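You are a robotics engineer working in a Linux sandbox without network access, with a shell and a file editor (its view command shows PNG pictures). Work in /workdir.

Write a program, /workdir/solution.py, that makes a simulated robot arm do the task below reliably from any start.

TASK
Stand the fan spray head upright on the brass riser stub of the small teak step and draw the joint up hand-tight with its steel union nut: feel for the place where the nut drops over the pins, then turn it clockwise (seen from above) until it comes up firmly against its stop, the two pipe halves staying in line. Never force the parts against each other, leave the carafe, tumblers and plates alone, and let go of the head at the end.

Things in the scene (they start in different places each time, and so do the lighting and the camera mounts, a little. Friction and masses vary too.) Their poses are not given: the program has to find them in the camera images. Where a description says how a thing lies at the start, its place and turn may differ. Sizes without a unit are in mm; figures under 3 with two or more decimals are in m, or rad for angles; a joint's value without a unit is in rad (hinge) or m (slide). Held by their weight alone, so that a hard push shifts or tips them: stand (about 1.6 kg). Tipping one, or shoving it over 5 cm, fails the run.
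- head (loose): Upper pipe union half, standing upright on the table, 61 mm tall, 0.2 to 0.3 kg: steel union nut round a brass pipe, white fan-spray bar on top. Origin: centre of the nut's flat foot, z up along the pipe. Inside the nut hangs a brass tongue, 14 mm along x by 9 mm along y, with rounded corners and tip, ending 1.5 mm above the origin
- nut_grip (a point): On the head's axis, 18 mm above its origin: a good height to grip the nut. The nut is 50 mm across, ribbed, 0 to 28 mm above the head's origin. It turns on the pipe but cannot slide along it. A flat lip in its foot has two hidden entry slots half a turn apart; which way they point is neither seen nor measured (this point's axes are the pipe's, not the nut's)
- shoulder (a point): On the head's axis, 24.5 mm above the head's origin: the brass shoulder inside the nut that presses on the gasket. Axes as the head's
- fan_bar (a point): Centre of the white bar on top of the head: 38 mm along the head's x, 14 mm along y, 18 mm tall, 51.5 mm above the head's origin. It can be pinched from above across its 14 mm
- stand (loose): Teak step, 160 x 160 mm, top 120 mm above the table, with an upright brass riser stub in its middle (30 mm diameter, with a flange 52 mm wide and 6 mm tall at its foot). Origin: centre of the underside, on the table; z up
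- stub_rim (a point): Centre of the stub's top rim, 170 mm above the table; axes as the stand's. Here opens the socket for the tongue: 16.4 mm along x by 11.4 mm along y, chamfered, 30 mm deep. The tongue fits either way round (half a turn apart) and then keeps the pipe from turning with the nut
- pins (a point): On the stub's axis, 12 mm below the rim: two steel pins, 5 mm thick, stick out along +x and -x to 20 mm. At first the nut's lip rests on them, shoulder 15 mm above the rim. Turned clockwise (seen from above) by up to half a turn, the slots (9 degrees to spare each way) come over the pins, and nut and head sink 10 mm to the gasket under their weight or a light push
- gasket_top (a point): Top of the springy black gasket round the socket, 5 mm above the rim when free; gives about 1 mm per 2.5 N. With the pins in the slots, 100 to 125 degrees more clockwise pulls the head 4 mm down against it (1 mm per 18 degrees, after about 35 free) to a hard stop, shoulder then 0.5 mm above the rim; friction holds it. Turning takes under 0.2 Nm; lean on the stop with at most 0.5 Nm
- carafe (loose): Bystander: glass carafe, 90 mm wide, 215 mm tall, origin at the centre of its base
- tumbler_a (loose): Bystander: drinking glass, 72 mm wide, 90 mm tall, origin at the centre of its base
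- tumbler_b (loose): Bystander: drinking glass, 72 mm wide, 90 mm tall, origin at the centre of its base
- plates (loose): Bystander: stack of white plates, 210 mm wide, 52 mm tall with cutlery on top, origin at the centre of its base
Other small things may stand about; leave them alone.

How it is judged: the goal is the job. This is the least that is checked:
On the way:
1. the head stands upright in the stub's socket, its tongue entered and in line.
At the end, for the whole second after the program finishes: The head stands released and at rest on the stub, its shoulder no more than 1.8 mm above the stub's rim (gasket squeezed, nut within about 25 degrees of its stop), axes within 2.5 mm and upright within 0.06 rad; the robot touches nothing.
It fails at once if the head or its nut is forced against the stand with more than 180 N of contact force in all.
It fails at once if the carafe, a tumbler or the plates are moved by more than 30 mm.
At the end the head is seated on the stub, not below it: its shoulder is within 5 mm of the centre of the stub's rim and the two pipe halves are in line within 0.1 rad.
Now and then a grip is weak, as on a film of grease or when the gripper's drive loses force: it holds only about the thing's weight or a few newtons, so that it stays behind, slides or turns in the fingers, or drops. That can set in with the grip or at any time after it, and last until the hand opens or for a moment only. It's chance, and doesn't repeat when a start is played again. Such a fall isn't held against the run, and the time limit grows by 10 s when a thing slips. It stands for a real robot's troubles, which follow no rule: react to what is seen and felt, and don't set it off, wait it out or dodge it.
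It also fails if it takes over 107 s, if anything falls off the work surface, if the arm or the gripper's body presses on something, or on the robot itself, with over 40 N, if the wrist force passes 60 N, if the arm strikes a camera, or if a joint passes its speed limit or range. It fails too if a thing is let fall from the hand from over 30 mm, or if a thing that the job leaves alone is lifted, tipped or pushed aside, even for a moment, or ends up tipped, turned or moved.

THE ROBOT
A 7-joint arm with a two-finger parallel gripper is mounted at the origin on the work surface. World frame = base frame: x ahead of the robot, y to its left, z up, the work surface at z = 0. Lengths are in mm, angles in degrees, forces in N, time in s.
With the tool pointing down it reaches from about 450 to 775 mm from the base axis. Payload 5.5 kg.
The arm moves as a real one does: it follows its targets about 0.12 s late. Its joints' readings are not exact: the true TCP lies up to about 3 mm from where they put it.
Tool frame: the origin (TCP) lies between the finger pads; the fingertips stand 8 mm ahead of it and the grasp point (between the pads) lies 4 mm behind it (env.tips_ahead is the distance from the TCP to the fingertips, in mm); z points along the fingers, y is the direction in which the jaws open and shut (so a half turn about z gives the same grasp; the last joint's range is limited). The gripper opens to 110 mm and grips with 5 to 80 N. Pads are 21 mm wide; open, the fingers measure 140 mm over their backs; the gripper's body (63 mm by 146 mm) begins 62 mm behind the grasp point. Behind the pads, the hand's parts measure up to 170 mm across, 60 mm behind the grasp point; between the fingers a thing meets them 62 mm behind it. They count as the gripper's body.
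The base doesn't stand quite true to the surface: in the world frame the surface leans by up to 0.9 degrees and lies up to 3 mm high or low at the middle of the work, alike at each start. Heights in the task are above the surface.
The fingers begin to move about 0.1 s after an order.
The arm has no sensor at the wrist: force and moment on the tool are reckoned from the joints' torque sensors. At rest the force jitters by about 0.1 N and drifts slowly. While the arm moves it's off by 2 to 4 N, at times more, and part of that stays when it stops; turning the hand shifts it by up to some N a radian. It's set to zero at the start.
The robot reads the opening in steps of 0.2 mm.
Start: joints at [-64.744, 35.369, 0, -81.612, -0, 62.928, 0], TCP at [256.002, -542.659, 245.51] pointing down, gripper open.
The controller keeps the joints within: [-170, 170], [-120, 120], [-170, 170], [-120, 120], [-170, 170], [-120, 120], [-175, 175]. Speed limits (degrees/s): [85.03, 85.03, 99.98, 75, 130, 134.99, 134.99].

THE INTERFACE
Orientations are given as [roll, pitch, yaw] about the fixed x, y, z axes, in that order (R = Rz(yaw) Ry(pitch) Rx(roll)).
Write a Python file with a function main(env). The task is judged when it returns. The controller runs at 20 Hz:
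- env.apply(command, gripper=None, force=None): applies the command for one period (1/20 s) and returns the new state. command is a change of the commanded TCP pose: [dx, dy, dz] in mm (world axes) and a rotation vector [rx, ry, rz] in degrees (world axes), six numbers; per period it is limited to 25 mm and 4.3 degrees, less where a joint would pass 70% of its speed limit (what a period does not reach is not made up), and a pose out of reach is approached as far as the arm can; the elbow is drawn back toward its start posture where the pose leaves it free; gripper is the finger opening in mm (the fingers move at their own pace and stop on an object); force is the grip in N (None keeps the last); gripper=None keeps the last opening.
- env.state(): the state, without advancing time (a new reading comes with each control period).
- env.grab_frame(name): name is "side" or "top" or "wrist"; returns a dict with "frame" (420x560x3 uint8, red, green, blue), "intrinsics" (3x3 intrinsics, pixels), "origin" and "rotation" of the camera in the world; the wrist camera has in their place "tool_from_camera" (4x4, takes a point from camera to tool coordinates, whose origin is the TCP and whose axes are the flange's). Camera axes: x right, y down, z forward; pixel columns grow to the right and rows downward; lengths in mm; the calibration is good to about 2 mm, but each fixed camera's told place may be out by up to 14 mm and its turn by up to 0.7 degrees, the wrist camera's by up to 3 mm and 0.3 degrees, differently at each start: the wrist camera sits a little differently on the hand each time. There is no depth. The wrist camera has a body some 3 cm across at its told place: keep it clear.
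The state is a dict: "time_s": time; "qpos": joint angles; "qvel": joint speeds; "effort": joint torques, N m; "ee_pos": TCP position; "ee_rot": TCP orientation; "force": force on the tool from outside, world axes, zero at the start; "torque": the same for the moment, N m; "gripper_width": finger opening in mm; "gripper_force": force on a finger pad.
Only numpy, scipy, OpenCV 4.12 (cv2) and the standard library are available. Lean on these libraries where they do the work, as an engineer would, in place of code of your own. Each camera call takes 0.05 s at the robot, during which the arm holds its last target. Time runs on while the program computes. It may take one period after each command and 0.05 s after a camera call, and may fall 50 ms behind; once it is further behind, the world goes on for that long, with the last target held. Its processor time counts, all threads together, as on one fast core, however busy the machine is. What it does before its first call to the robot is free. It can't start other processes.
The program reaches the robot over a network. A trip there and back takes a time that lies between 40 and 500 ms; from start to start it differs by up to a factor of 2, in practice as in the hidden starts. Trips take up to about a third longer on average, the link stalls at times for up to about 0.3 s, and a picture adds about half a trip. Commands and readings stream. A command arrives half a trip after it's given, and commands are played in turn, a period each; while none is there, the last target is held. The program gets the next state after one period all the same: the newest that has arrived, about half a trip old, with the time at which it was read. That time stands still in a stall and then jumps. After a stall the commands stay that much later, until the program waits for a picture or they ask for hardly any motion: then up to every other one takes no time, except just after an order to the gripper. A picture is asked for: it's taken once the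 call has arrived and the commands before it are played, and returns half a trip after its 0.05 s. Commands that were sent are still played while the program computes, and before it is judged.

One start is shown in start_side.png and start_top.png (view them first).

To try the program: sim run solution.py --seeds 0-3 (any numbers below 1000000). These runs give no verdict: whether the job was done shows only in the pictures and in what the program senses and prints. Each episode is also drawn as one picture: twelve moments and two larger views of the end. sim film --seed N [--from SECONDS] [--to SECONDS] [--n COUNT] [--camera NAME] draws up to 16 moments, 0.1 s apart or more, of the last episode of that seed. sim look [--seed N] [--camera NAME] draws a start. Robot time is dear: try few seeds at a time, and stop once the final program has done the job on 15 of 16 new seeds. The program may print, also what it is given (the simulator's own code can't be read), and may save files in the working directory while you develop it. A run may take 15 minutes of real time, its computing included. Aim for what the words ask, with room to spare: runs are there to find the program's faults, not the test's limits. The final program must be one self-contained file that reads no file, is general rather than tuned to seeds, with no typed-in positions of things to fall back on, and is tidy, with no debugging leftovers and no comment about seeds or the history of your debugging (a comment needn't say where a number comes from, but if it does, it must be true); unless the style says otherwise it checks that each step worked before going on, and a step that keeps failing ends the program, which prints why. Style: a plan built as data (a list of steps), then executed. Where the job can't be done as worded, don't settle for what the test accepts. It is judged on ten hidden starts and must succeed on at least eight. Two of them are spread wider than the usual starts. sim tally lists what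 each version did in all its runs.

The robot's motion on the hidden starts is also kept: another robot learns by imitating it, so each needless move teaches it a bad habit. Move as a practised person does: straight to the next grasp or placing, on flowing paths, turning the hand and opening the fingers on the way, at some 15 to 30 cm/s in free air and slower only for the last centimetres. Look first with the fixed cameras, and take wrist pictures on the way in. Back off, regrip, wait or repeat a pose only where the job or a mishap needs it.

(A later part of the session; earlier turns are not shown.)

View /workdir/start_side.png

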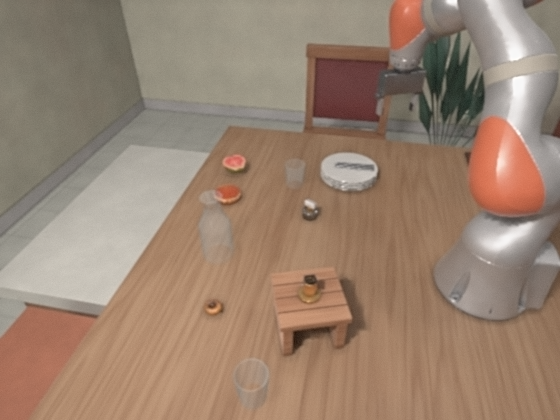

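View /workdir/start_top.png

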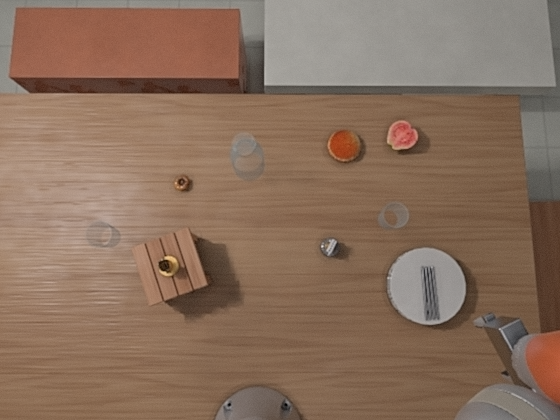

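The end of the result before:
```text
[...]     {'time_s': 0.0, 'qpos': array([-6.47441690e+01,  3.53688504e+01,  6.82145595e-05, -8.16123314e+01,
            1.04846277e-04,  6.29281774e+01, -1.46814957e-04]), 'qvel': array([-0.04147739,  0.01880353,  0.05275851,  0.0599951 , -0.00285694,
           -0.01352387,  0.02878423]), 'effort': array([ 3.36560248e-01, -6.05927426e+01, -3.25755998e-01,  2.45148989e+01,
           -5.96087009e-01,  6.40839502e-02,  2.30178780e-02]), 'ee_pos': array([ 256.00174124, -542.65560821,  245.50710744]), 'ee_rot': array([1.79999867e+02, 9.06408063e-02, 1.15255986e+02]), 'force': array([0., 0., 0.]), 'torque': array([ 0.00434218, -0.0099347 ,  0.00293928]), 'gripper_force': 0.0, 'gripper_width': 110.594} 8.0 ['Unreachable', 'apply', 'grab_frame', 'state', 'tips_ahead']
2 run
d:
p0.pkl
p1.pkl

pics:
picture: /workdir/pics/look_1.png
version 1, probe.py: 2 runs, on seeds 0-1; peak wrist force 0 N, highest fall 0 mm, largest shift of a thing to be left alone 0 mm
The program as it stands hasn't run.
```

```bash
cd /workdir; for s in 3 4 5 6 7 8 9; do sim look --seed $s --camera top; done;  for s in 2 3 4 ; do sim look --seed $s --camera side; done; sim look --seed 2 --camera wrist; python3 -c "
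import cv2,pickle,numpy as np
print(cv2.imread('pics/look_1.png').shape)
r=[]
for i in (0,1):
    o=pickle.load(open(f'd/p{i}.pkl','rb'))
    r.append(np.hstack([o[n]['frame'] for n in ('top','side','wrist')]))
cv2.imwrite('a.png',np.vstack(r)[...,::-1])
"
```

View /workdir/a.png

```text
picture: /workdir/pics/look_2.png
picture: /workdir/pics/look_3.png
picture: /workdir/pics/look_4.png
picture: /workdir/pics/look_5.png
picture: /workdir/pics/look_6.png
picture: /workdir/pics/look_7.png
picture: /workdir/pics/look_8.png
picture: /workdir/pics/look_9.png
picture: /workdir/pics/look_10.png
picture: /workdir/pics/look_11.png
picture: /workdir/pics/look_12.png
(420, 560, 3)
```

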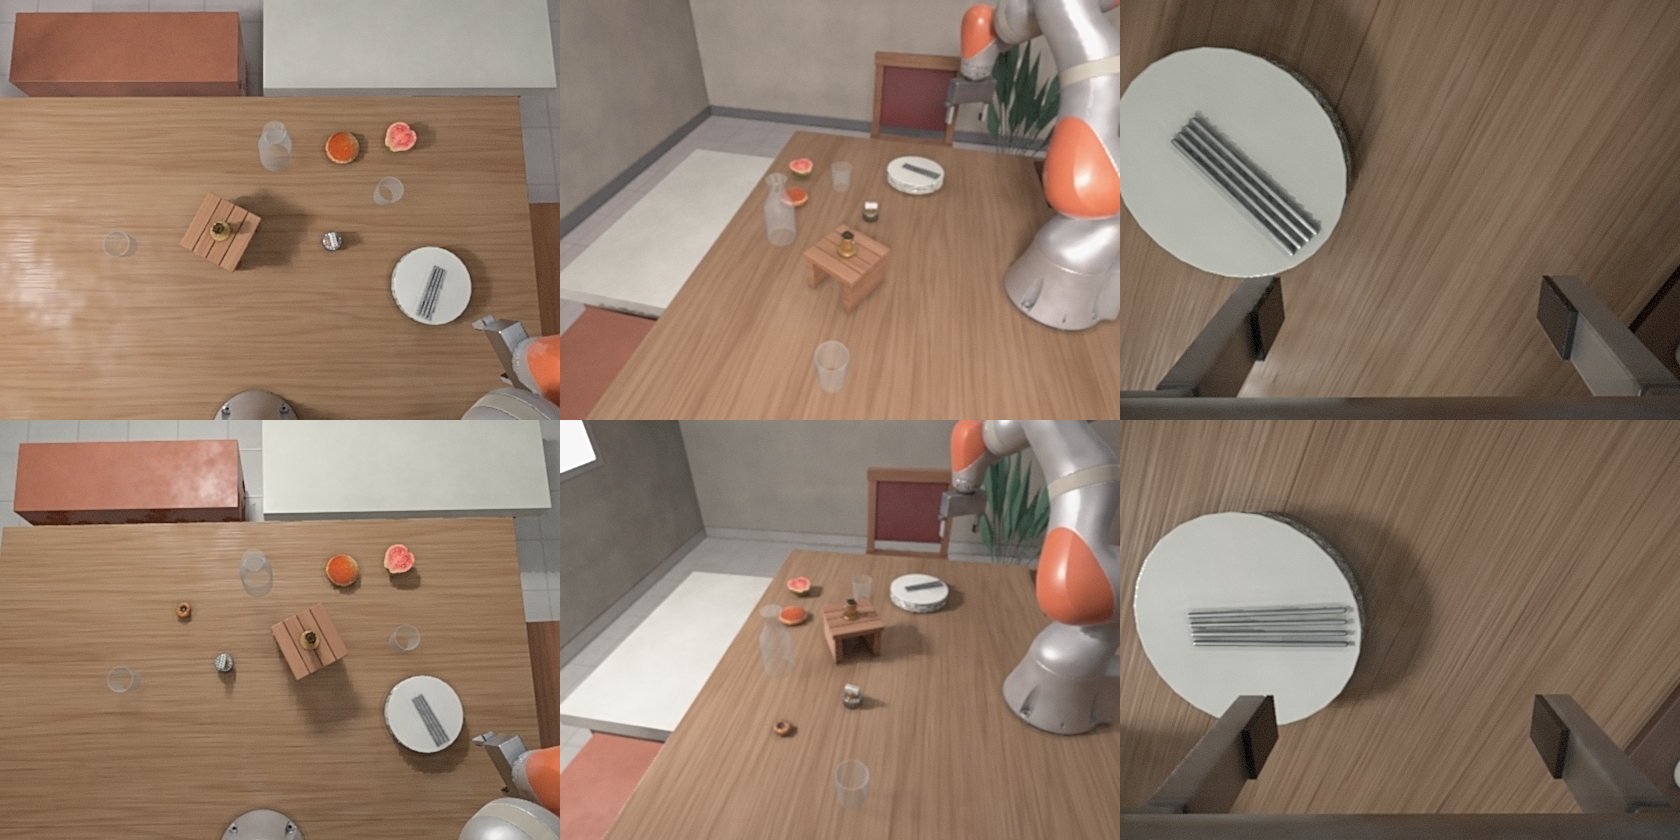

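```bash
cd /workdir; python3 -c "
import cv2,numpy as np
im=[cv2.imread(f'pics/look_{i}.png') for i in range(1,13)]
cv2.imwrite('a.png',np.vstack([np.hstack(im[i:i+3]) for i in range(0,12,3)]))
"
```

View /workdir/a.png

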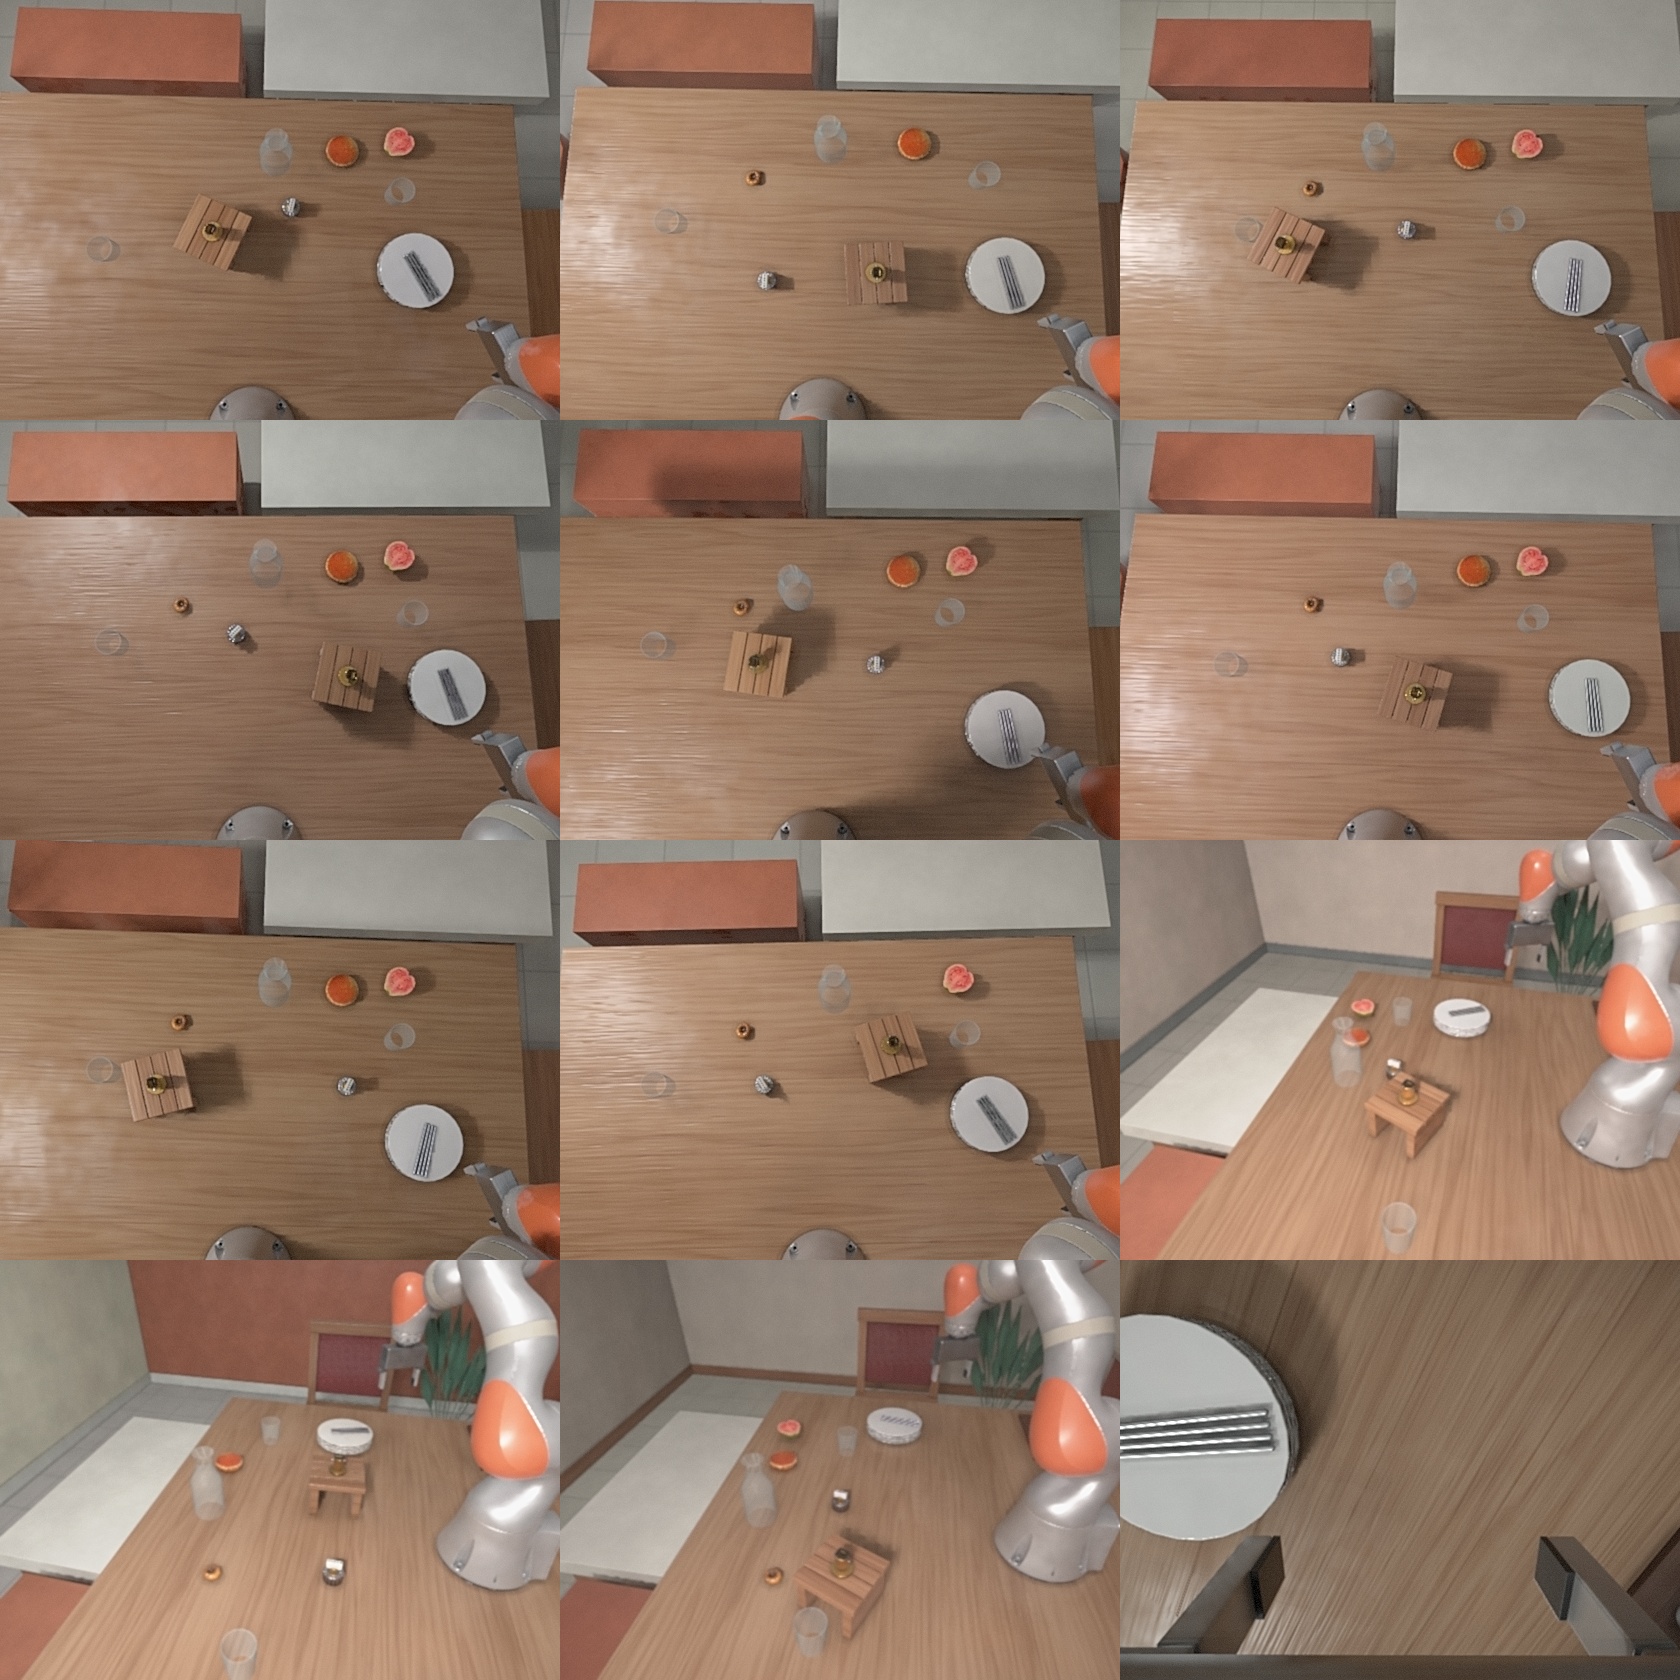

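```bash
cd /workdir; python3 -c "
import cv2,numpy as np
P=[((212,231),(290,207),(276,152)),((316,272),(206,281),(270,141)),((166,243),(287,230),(258,148)),((347,256),(236,214),(266,144)),((197,242),(316,244),(235,168)),((295,273),(221,237),(280,166)),((156,244),(346,245),(274,142)),((331,204),(204,245),(275,150))]
R=[]
for i,ps in enumerate(P):
    im=cv2.imread(f'pics/look_{i+1}.png')
    R.append(np.vstack([cv2.resize(im[y-h:y+h,x-h:x+h],(240,240),interpolation=cv2.INTER_CUBIC) for (x,y),h in zip((ps[0],)+ps,(48,20,20,40))]))
cv2.imwrite('a.png',np.hstack(R))
"
```

View /workdir/a.png

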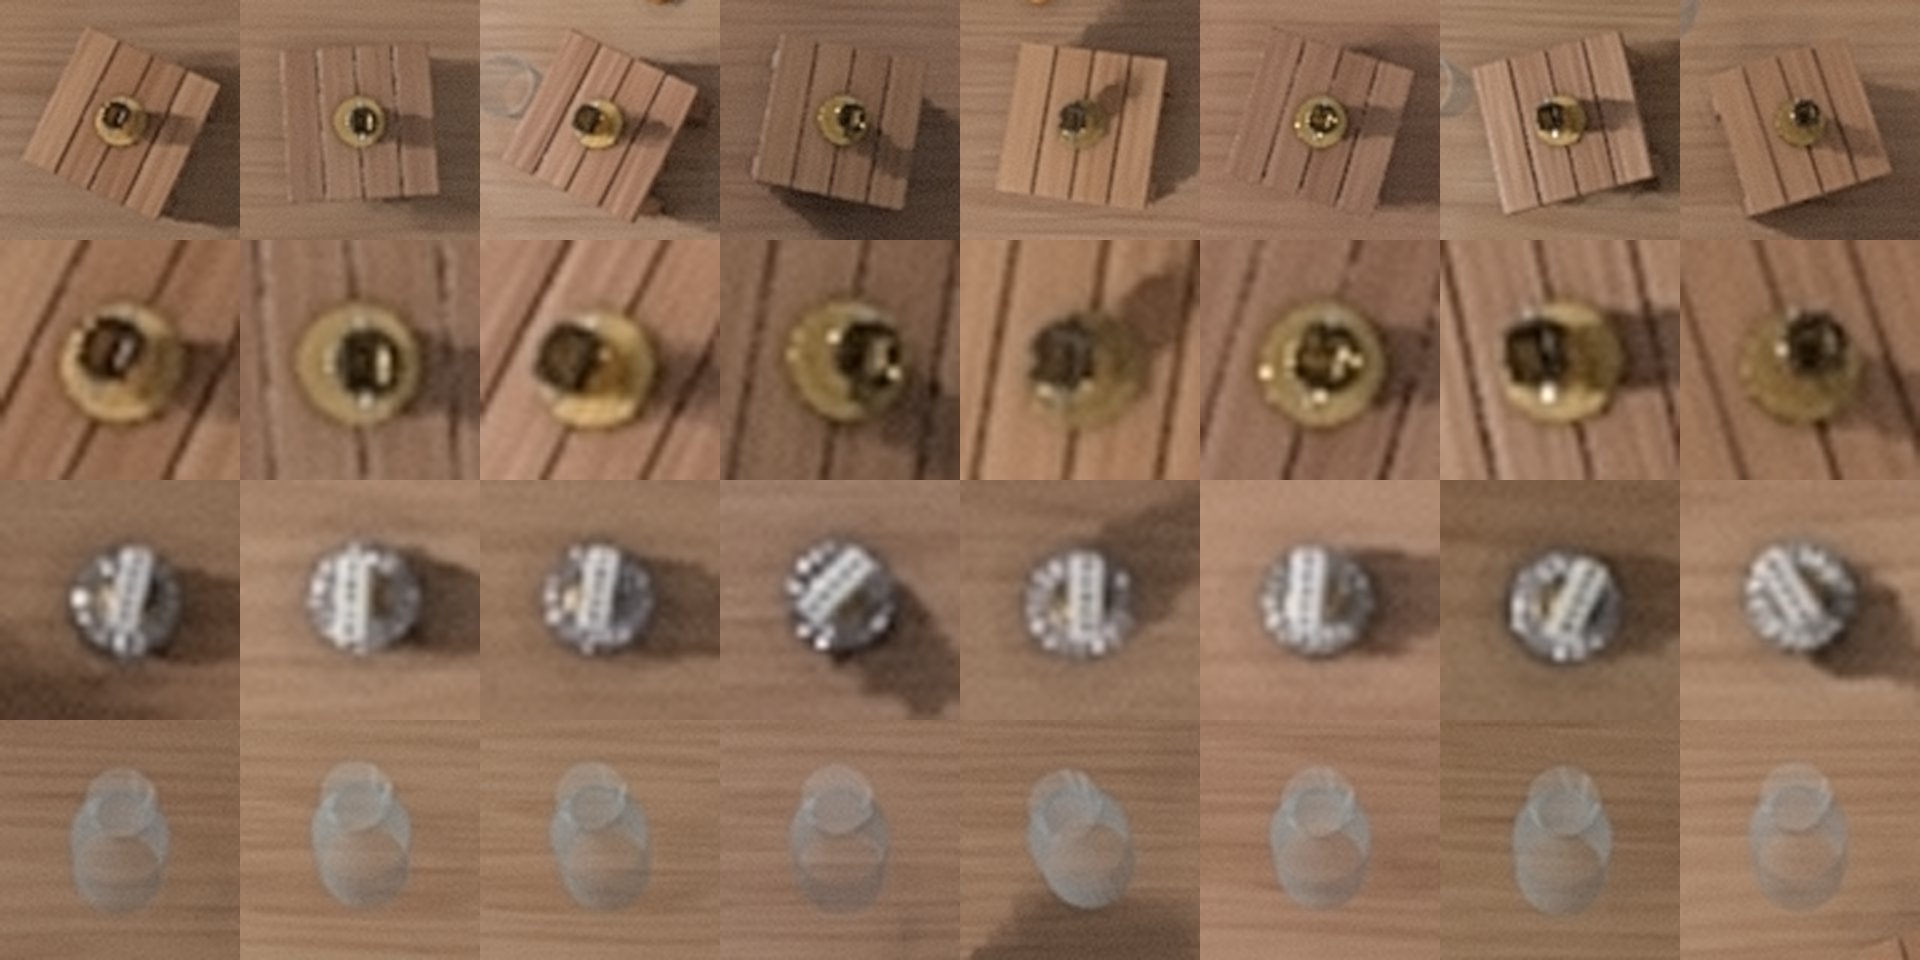

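```bash
cd /workdir; mkdir -p top; for i in 1 2 3 4 5 6 7 8; do cp pics/look_$i.png top/s$((i+1)).png; done; for s in $(seq 10 39); do f=$(sim look --seed $s --camera top | awk '{print $2}'); cp $f top/s$s.png; done; python3 -c "
import cv2,numpy as np
im=[cv2.imread(f'top/s{i}.png')[90:360,60:500] for i in range(10,40)]
cv2.imwrite('a.png',np.vstack([np.hstack(im[i:i+5]) for i in range(0,30,5)]))
R=[]
for i in (2,5,6,8):
    f=cv2.GaussianBlur(cv2.imread(f'top/s{i}.png')[90:360,60:500].astype('f4'),(0,0),1)+4
    L=np.log(f); a=L[...,2]-L[...,0]; b=L[...,1]-L[...,0]; c=L[...,2]-L[...,1]
    m=np.median(a); y=b-c*np.median(b)/np.median(c)
    print(m,np.median(b),np.median(c))
    R.append(np.hstack([a/m*128,128+y*300,c/np.median(c)*128]))
cv2.imwrite('b.png',np.vstack(R).clip(0,255))
"; sim tally
```

View /workdir/a.png

View /workdir/b.png

```text
0.48316002 0.2363193 0.24616504
0.44184113 0.20125389 0.24007249
0.4697032 0.22602963 0.24292874
0.49409747 0.25918722 0.23489809
version 1, probe.py: 2 runs, on seeds 0-1; peak wrist force 0 N, highest fall 0 mm, largest shift of a thing to be left alone 0 mm
The program as it stands hasn't run.
[ WARN:0@0.521] global loadsave.cpp:1063 imwrite_ Unsupported depth image for selected encoder is fallbacked to CV_8U.
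```

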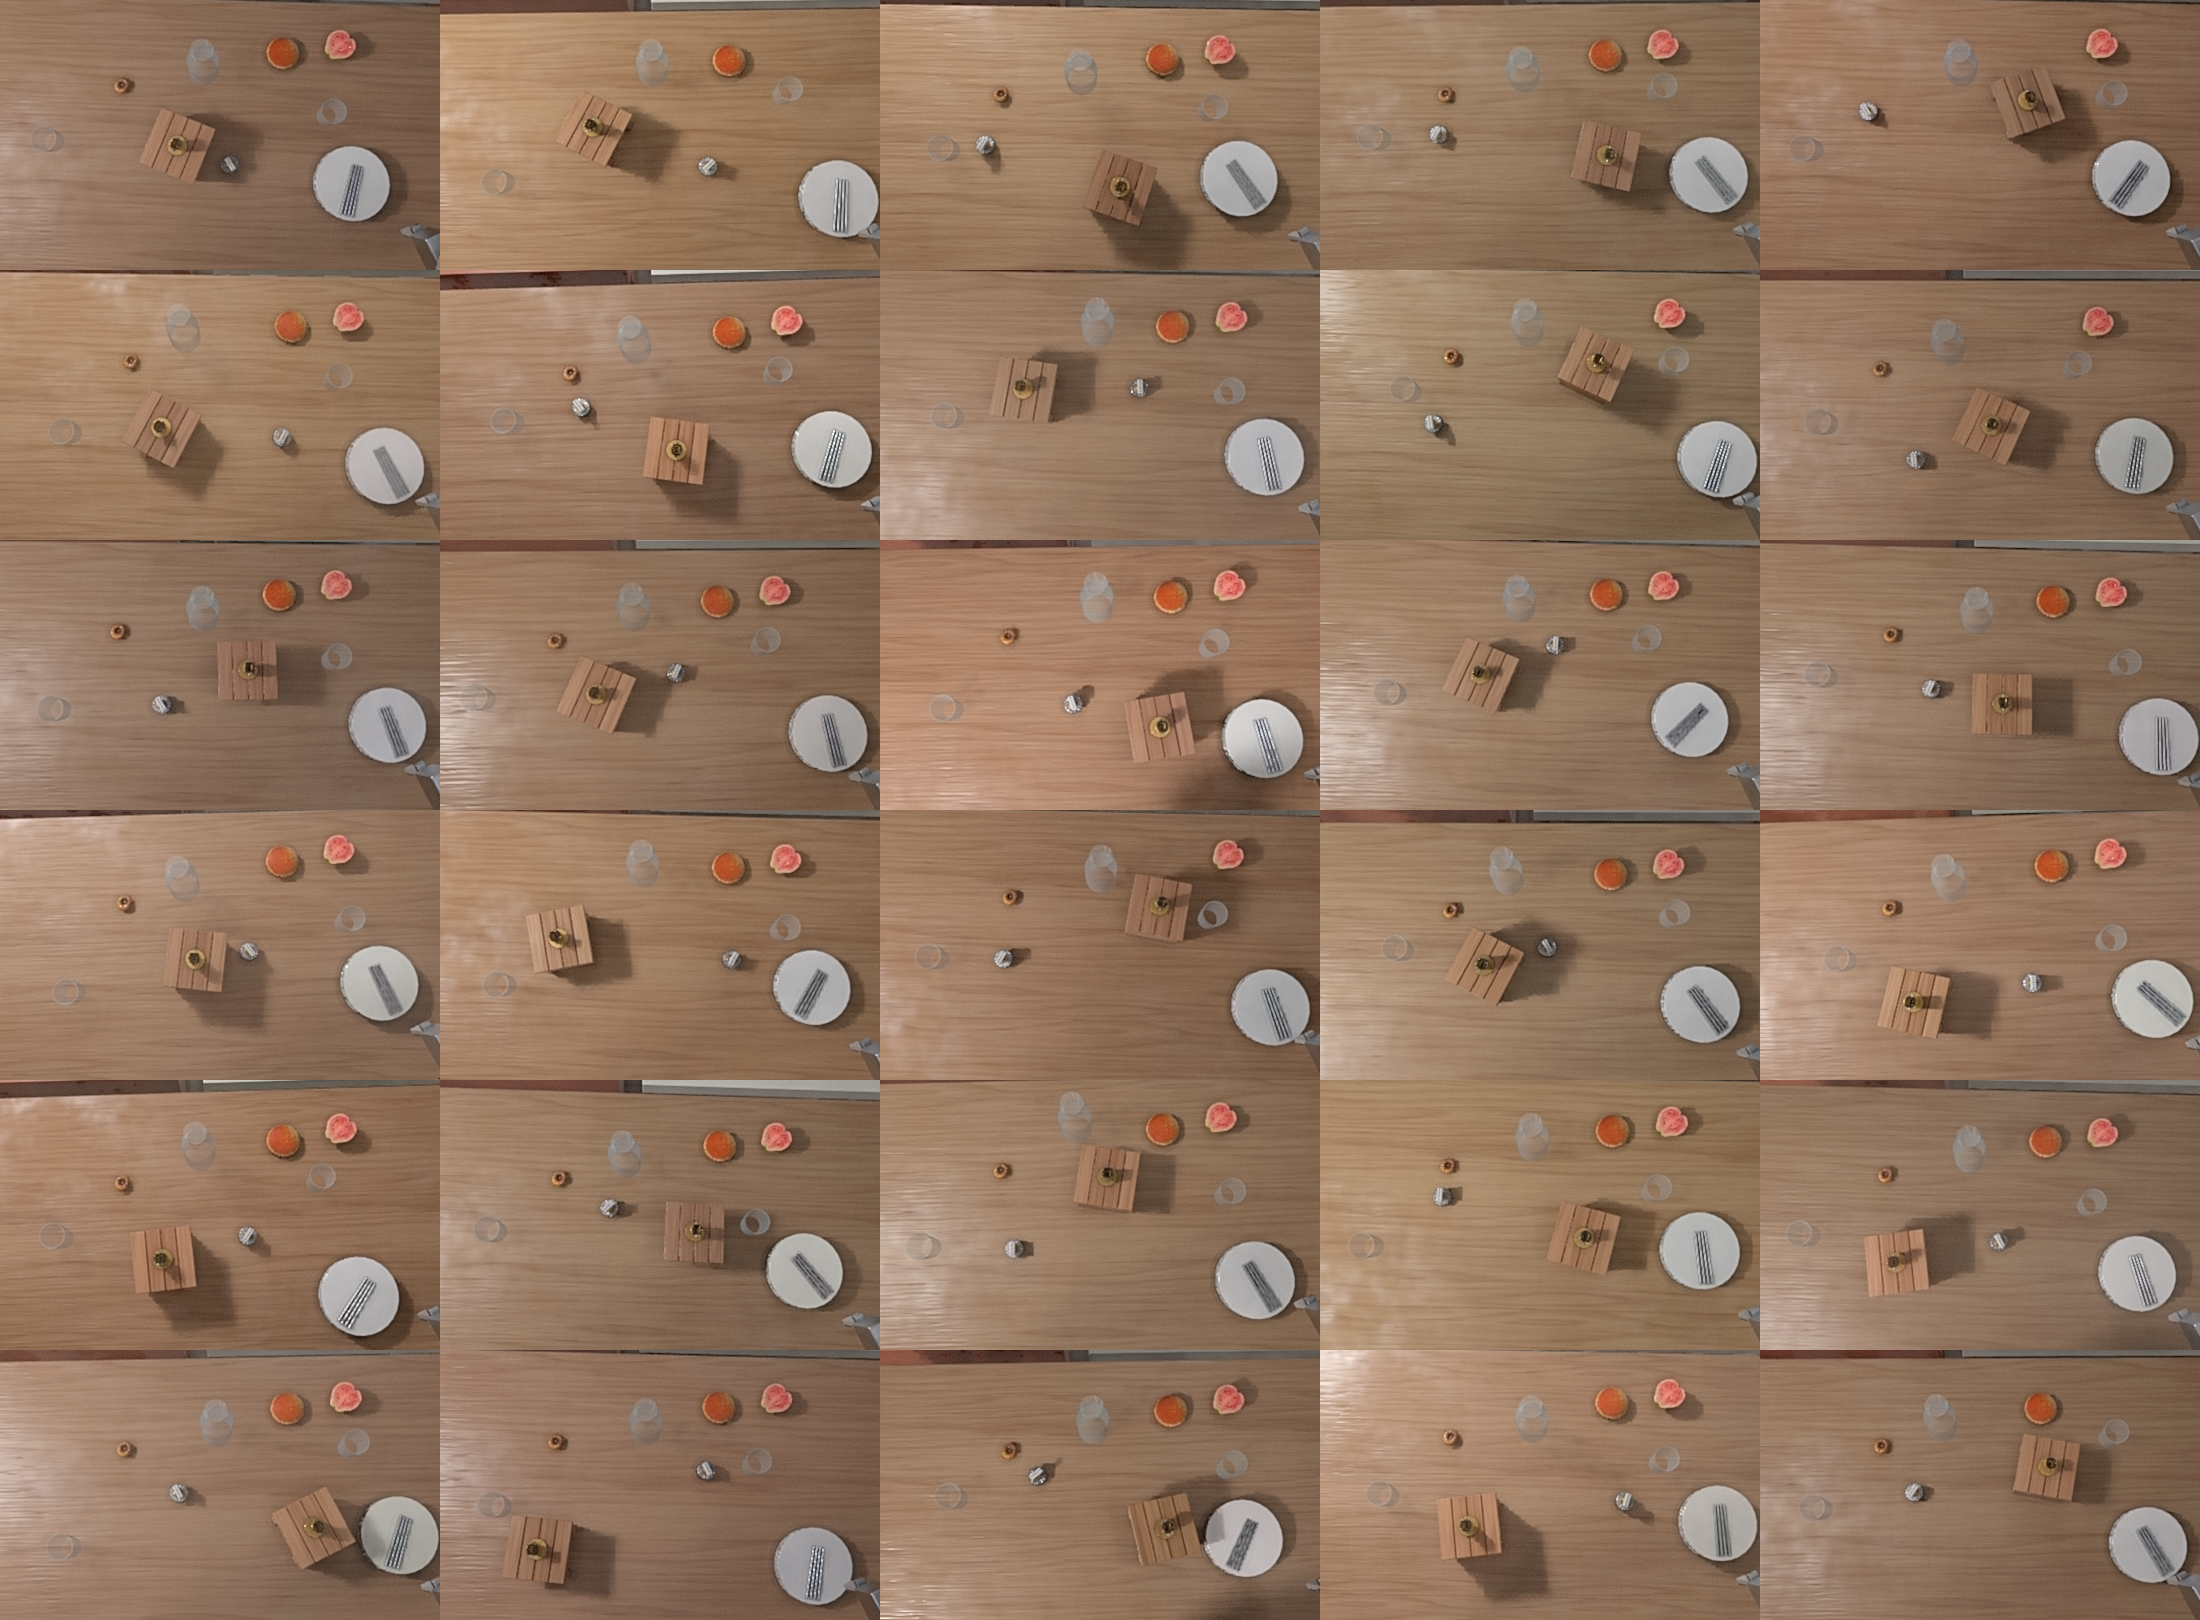

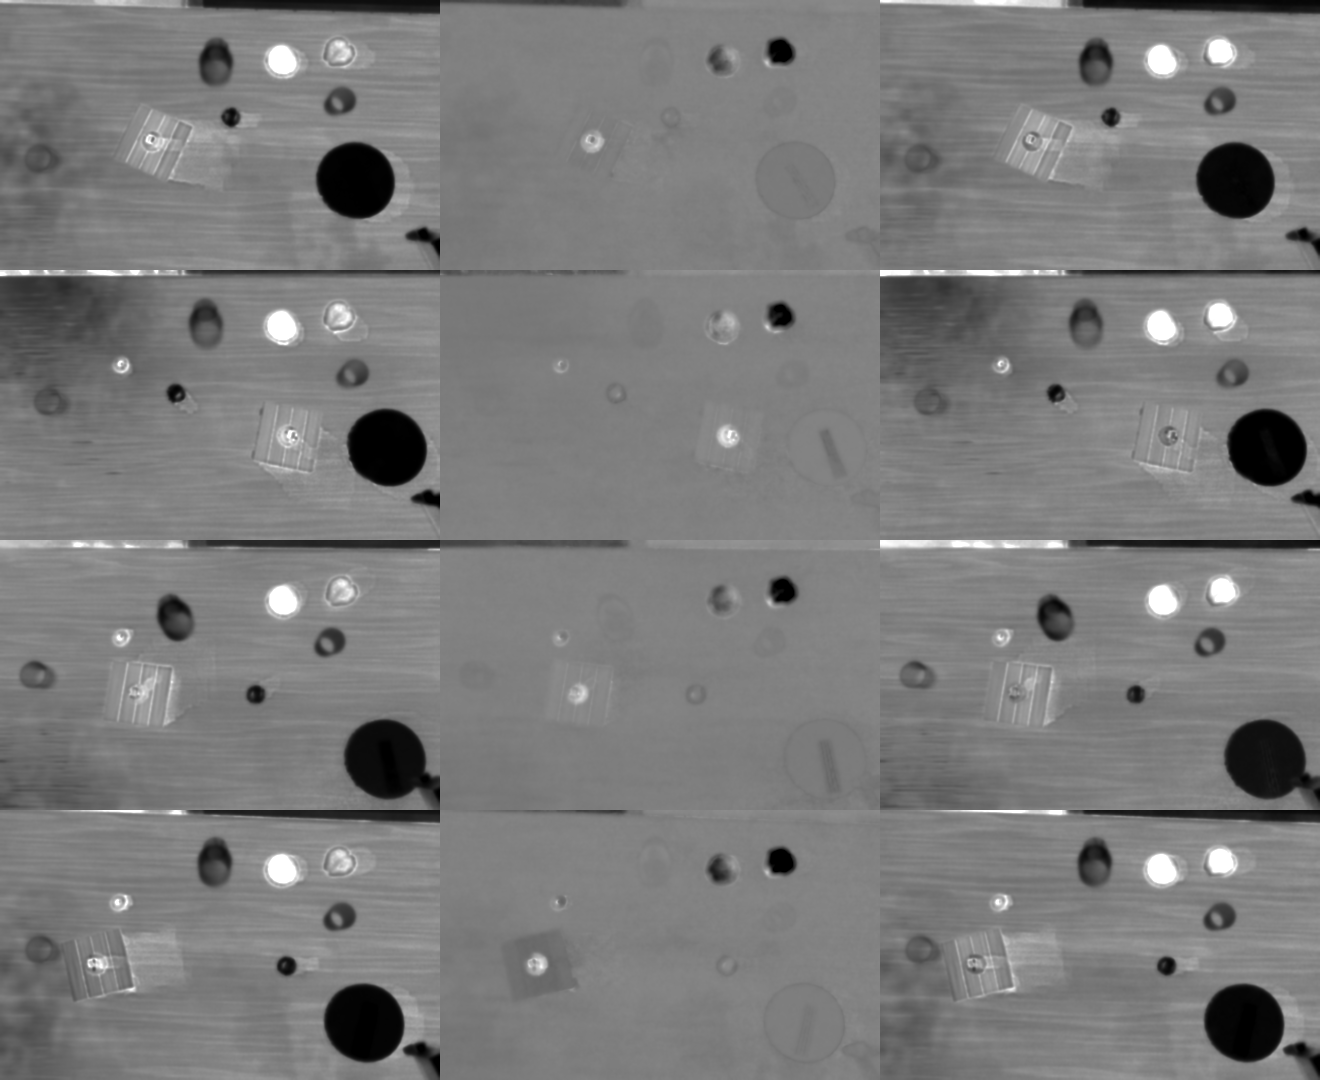

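```bash
cd /workdir; cat > coarse.py <<'E'
import cv2, numpy as np
from scipy import ndimage
from scipy.spatial.transform import Rotation

def rot(rpy): return Rotation.from_euler("xyz", rpy, degrees=True).as_matrix()
def rot_z(deg): return rot([0,0,deg])

class View:
    def __init__(self, image, K, R, origin):
        self.image, self.K, self.R, self.origin = image.astype(np.float32), np.asarray(K), R, np.asarray(origin,float)
    def project(self, p):
        q = (np.asarray(p) - self.origin) @ self.R @ self.K.T
        return q[..., :2] / q[..., 2:]
    def sample(self, layer, p):
        uv = self.project(p).astype(np.float32)
        flat=uv.reshape(-1,uv.shape[-2],2)
        return cv2.remap(layer, flat, None, cv2.INTER_LINEAR, borderMode=cv2.BORDER_REPLICATE).reshape(uv.shape[:-1]+layer.shape[2:])

CELL=2.5
def plane(z):
    x,y=np.meshgrid(np.arange(280,880,CELL),np.arange(-560,560,CELL),indexing='ij')
    return np.dstack([x,y,np.full_like(x,z)])
def ring_mean(m,r0,r1):
    n=int(r1/CELL)+1
    r=np.hypot(*np.mgrid[-n:n+1,-n:n+1])*CELL
    k=((r>=r0)&(r<=r1)).astype(np.float32)
    return cv2.filter2D(m,-1,k/k.sum(),borderType=cv2.BORDER_REPLICATE)
def peaks(score,grid,count,apart):
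    top=np.argwhere(score==ndimage.maximum_filter(score,int(2*apart/CELL)+1))
    top=top[np.argsort(-score[tuple(top.T)])[:count]]
    return [(float(score[i,j]),grid[i,j]) for i,j in top]
def layers(image):
    r,g,b=np.log(cv2.GaussianBlur(image,(0,0),0.8)+4).transpose(2,0,1)
    mid=np.s_[140:360:3,100:460:3]
    warm=np.median((r-b)[mid])
    grey=np.clip(1-(r-b)/warm,-0.1,1)
    yellow=(g-b)-(r-b)*np.median((g-b)[mid])/warm
    return grey,yellow
def turned(points,yaws):
    return np.einsum('aij,nj->ani',Rotation.from_euler('z',np.asarray(yaws)[:,None],degrees=True).as_matrix(),points)
def find_stand(v):
    grey,yellow=layers(v.image)
    light=np.log(v.image.mean(2)+4)
    g=plane(126); m=v.sample(yellow,g)
    yaws=np.arange(-90,90,1.5)
    gaps=np.array([(x,y,120) for y in (-40,0,40) for x in np.arange(-72,73,6) if y or abs(x)>35],float)
    on,l,r=(turned(gaps+[0,d,0],yaws) for d in (0,-6,6))
    best=[]
    for s,p in peaks(ring_mean(m,0,26)-ring_mean(m,32,48),g,3,40):
        for dx in (-2,0,2):
          for dy in (-2,0,2):
            c=np.array([p[0]+dx,p[1]+dy,0])
            a=(np.minimum(v.sample(light,l+c),v.sample(light,r+c))-v.sample(light,on+c)).clip(-.1,.4).mean(1)
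            best.append((a.max()*s,a.max(),s,c,yaws[a.argmax()]))
    return max(best,key=lambda b:b[0])
def find_head(v):
    grey,yellow=layers(v.image)
    g=plane(28); m=v.sample(grey,g)
    pk=peaks(ring_mean(m,8,22)-1.5*ring_mean(m.clip(0),34,46),g,2,40)
    p=pk[0][1]*[1,1,0]
    light=v.image.mean(2); yaws=np.arange(-90,90,3.)
    def strip(ys): return turned(np.array([(x,y,60) for y in ys for x in np.arange(-16,17,4)],float),yaws)
    on,off=strip((-4,0,4)),strip((-11,11))
    best=[]
    for dx in (-4,-2,0,2,4):
        for dy in (-4,-2,0,2,4):
            c=p+[dx,dy,0]
            a=v.sample(light,on+c).mean(1)-v.sample(light,off+c).mean(1)
            best.append((a.max(),c,yaws[a.argmax()]))
    return pk[0][0],pk[1][0],*max(best,key=lambda b:b[0])
def find_glass(v,head):
    grey,_=layers(v.image)
    g=plane(60); m=v.sample(grey,g)
    sc=ring_mean(m,0,38)-ring_mean(m.clip(0),58,75)
    return [(s,p) for s,p in peaks(sc,g,8,60) if s>0.08 and np.hypot(*(p-head)[:2])>50]
E
cat > tc.py <<'E'
from coarse import *
import pickle,time
o=pickle.load(open('d/p0.pkl','rb'))['top']
ims=[]
for s in range(2,40):
    im=cv2.imread(f'top/s{s}.png')
    v=View(im[...,::-1],o['intrinsics'],rot(o['rotation']),o['origin'])
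    t=time.time();a=find_stand(v);h=find_head(v);G=find_glass(v,h[3]);t=time.time()-t
    print(s,'%.3f %.3f'%a[1:3],a[3][:2],a[4],'| %.2f %.2f %.0f'%h[:3],h[3][:2],h[4],'d %.0f'%np.linalg.norm(a[3]-h[3]),[(round(s,2),int(np.hypot(*(p-h[3])[:2]))) for s,p in G],'%.2f'%t)
    for c,y,z,L in ((a[3],a[4],120,80),(h[3],h[4],60,40)):
        q=v.project(np.array([[-L,0,z],[L,0,z]])@rot_z(y).T+c).round().astype(int); cv2.line(im,q[0],q[1],(0,255,0))
    for _,p in G: cv2.circle(im,v.project(p).astype(int),14,(255,0,0))
    ims.append(im[90:360,60:500])
cv2.imwrite('a.png',np.vstack([np.hstack(ims[i:i+4]) for i in range(8,28,4)]))
E
python3 tc.py
```

View /workdir/a.png

```text
2 0.246 0.084 [552. 112.] -25.5 | 0.74 0.34 74 [632.5 -97. ] -15.0 d 224 [(0.54, 182), (0.42, 447), (0.42, 318), (0.42, 309), (0.42, 377), (0.17, 525), (0.11, 659)] 0.18
3 0.171 0.104 [ 444.5 -153. ] 3.0 | 0.68 0.35 71 [425.5 142. ] -6.0 d 296 [(0.45, 465), (0.43, 682), (0.38, 584), (0.17, 314), (0.12, 397)] 0.13
4 0.185 0.131 [519.5 232. ] -27.0 | 0.79 0.35 69 [569.5 -83. ] -9.0 d 319 [(0.51, 268), (0.4, 400), (0.35, 292), (0.19, 440), (0.12, 625)] 0.10
5 0.307 0.132 [ 484.5 -240. ] -12.0 | 0.72 0.26 79 [617.  58.] -42.0 d 326 [(0.43, 533), (0.42, 558), (0.41, 237), (0.36, 499), (0.2, 345)] 0.10
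6 0.245 0.074 [522.  149.5] -9.0 | 0.71 0.37 67 [ 525. -165.] -6.0 d 315 [(0.56, 335), (0.42, 255), (0.37, 319), (0.27, 605)] 0.10
7 0.287 0.142 [ 438.  -100.5] -18.0 | 0.66 0.33 77 [551.5 104.5] -3.0 d 234 [(0.53, 276), (0.4, 632), (0.4, 555), (0.16, 293), (0.12, 477)] 0.10
8 0.359 0.117 [518. 257.] 15.0 | 0.79 0.36 71 [ 520. -254.] -27.0 d 511 [(0.48, 378), (0.42, 200), (0.41, 259), (0.41, 209), (0.2, 680), (0.11, 697), (0.09, 796)] 0.10
9 0.296 0.108 [ 613. -202.] 16.5 | 0.71 0.26 51 [528. 150.] 36.0 d 362 [(0.43, 355), (0.4, 661), (0.39, 560), (0.32, 582), (0.13, 280), (0.09, 481)] 0.10
10 0.341 0.098 [540.   49.5] -22.5 | 0.69 0.37 79 [495.5 -90.5] 30.0 d 147 [(0.54, 323), (0.41, 377), (0.4, 322), (0.17, 506), (0.1, 518), (0.08, 633)] 0.10
11 0.304 0.102 [589.5 112. ] -27.0 | 0.79 0.30 64 [ 492.  -199.5] -45.0 d 326 [(0.47, 352), (0.4, 288), (0.36, 310), (0.15, 581), (0.12, 736), (0.09, 591), (0.09, 713)] 0.10
12 0.227 0.096 [ 432. -113.] -19.5 | 0.71 0.27 50 [557.  259.5] -30.0 d 393 [(0.46, 351), (0.42, 646), (0.42, 730), (0.42, 735), (0.31, 651), (0.24, 108)] 0.11
13 0.234 0.093 [ 512.5 -237.5] -13.5 | 0.68 0.30 53 [585.  224.5] -27.0 d 468 [(0.49, 313), (0.42, 687), (0.36, 651), (0.24, 175), (0.11, 164), (0.09, 270)] 0.10
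14 0.329 0.106 [ 655.  -194.5] 18.0 | 0.78 0.33 46 [653.  254.5] 30.0 d 449 [(0.52, 305), (0.43, 687), (0.41, 788), (0.41, 755), (0.41, 695), (0.21, 194), (0.1, 118)] 0.10
15 0.254 0.089 [510.   89.5] -27.0 | 0.67 0.24 58 [ 487.5 -237.5] -30.0 d 328 [(0.37, 222), (0.32, 447), (0.26, 231), (0.19, 600), (0.09, 577)] 0.11
16 0.250 0.133 [ 445.5 -103. ] -9.0 | 0.76 0.31 40 [580.  161.5] 36.0 d 297 [(0.43, 256), (0.4, 698), (0.38, 633), (0.35, 569), (0.25, 201), (0.12, 263), (0.1, 208)] 0.10
17 0.329 0.076 [612. 137.] -9.0 | 0.70 0.38 72 [ 629.5 -177. ] 0.0 d 314 [(0.52, 240), (0.42, 253), (0.4, 337), (0.22, 542), (0.14, 634)] 0.10
18 0.254 0.097 [ 675.5 -213. ] -27.0 | 0.66 0.31 66 [530.5 239. ] 12.0 d 475 [(0.42, 408), (0.42, 731), (0.38, 704), (0.18, 113), (0.09, 448)] 0.10
19 0.293 0.094 [514.5 -92.5] -25.5 | 0.66 0.31 68 [432. 117.] 3.0 d 225 [(0.52, 360), (0.41, 608), (0.39, 610), (0.37, 526), (0.15, 269), (0.14, 443)] 0.10
20 0.178 0.101 [ 575.5 -135.5] 0.0 | 0.78 0.36 67 [498.   99.5] 33.0 d 247 [(0.58, 313), (0.4, 509), (0.4, 591), (0.14, 285), (0.08, 340)] 0.09
21 0.315 0.088 [519.5 102.5] -22.5 | 0.71 0.31 71 [ 589.5 -111.5] -27.0 d 225 [(0.48, 242), (0.37, 378), (0.34, 265), (0.1, 564), (0.08, 643), (0.08, 611)] 0.10
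22 0.282 0.124 [ 428. -217.] 9.0 | 0.71 0.35 90 [500.   12.5] 18.0 d 241 [(0.57, 332), (0.42, 431), (0.4, 459), (0.38, 542), (0.26, 345)] 0.10
23 0.351 0.100 [572.  92.] -24.0 | 0.77 0.34 83 [ 667.5 -109.5] -6.0 d 223 [(0.56, 186), (0.42, 389), (0.41, 409), (0.37, 258), (0.14, 478), (0.12, 573)] 0.10
24 0.143 0.087 [ 490.  -120.5] -1.5 | 0.73 0.33 71 [546.5  72.5] -24.0 d 201 [(0.51, 271), (0.41, 571), (0.39, 550), (0.15, 312), (0.1, 381)] 0.10
25 0.174 0.096 [530.   2.] -6.0 | 0.73 0.29 62 [ 562.5 -147.5] 36.0 d 153 [(0.4, 304), (0.37, 295), (0.34, 296), (0.23, 509)] 0.10
26 0.319 0.097 [587.5 202. ] 10.5 | 0.78 0.33 77 [ 535.5 -267. ] -30.0 d 472 [(0.43, 393), (0.42, 158), (0.41, 220), (0.36, 176), (0.15, 650), (0.12, 752), (0.11, 806)] 0.10
27 0.252 0.115 [ 667.5 -222.5] -12.0 | 0.77 0.45 57 [545.  209.5] -33.0 d 449 [(0.53, 605), (0.52, 390), (0.43, 685), (0.18, 188), (0.12, 347), (0.1, 347)] 0.13
28 0.363 0.101 [515.  82.] -28.5 | 0.74 0.34 74 [576.5 -83. ] 30.0 d 176 [(0.49, 264), (0.42, 382), (0.4, 374), (0.18, 413), (0.08, 661)] 0.11
29 0.250 0.105 [424.5 107. ] -12.0 | 0.80 0.33 71 [ 472.5 -208. ] 3.0 d 319 [(0.48, 403), (0.37, 255), (0.36, 253), (0.15, 540), (0.12, 744), (0.1, 582), (0.09, 690)] 0.10
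30 0.327 0.116 [450.5  84.5] 6.0 | 0.70 0.27 70 [ 522.  -142.5] -33.0 d 238 [(0.41, 269), (0.41, 400), (0.39, 317), (0.31, 262), (0.19, 530), (0.15, 552)] 0.09
31 0.183 0.089 [ 520. -153.] -3.0 | 0.69 0.50 55 [604.5  77.5] -48.0 d 246 [(0.57, 174), (0.52, 410), (0.4, 621), (0.38, 496), (0.18, 325), (0.12, 503)] 0.10
32 0.254 0.108 [665.5 -83. ] -9.0 | 0.50 0.30 62 [485.5 177. ] 0.0 d 316 [(0.4, 598), (0.39, 686), (0.32, 628), (0.29, 425), (0.12, 249), (0.09, 240)] 0.11
33 0.313 0.093 [ 507.  -177.5] -16.5 | 0.68 0.30 75 [635.5 214.5] -6.0 d 413 [(0.49, 319), (0.41, 669), (0.32, 609), (0.15, 389), (0.12, 409), (0.11, 235), (0.09, 374)] 0.12
34 0.159 0.066 [445.5 152. ] 6.0 | 0.67 0.35 82 [ 505. -117.] 27.0 d 276 [(0.53, 294), (0.41, 282), (0.37, 412), (0.35, 371), (0.19, 540)] 0.12
35 0.101 0.087 [ 454.5 -304.5] 24.0 | 0.70 0.34 62 [558.   52.5] 30.0 d 372 [(0.53, 246), (0.4, 514), (0.38, 604), (0.34, 559), (0.17, 335)] 0.14
36 0.120 0.101 [409.5 249.5] -4.5 | 0.80 0.31 74 [ 620. -197.] 24.0 d 494 [(0.5, 238), (0.42, 318), (0.33, 144), (0.14, 597), (0.14, 467), (0.1, 750), (0.09, 755)] 0.12
37 0.362 0.056 [ 452. -230.] 12.0 | 0.73 0.28 89 [609.5 114.5] -51.0 d 379 [(0.55, 237), (0.42, 552), (0.39, 556), (0.38, 616), (0.26, 240), (0.09, 393)] 0.13
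38 0.342 0.090 [462.5 122. ] 6.0 | 0.70 0.31 72 [ 532.5 -304.5] -21.0 d 432 [(0.47, 370), (0.36, 159), (0.35, 185), (0.33, 288), (0.19, 677), (0.09, 911)] 0.13
39 0.307 0.097 [ 610.5 -242.5] -12.0 | 0.71 0.30 58 [566.5 118. ] -36.0 d 363 [(0.49, 237), (0.4, 597), (0.39, 585), (0.16, 268), (0.15, 336), (0.11, 459), (0.09, 390)] 0.12
```

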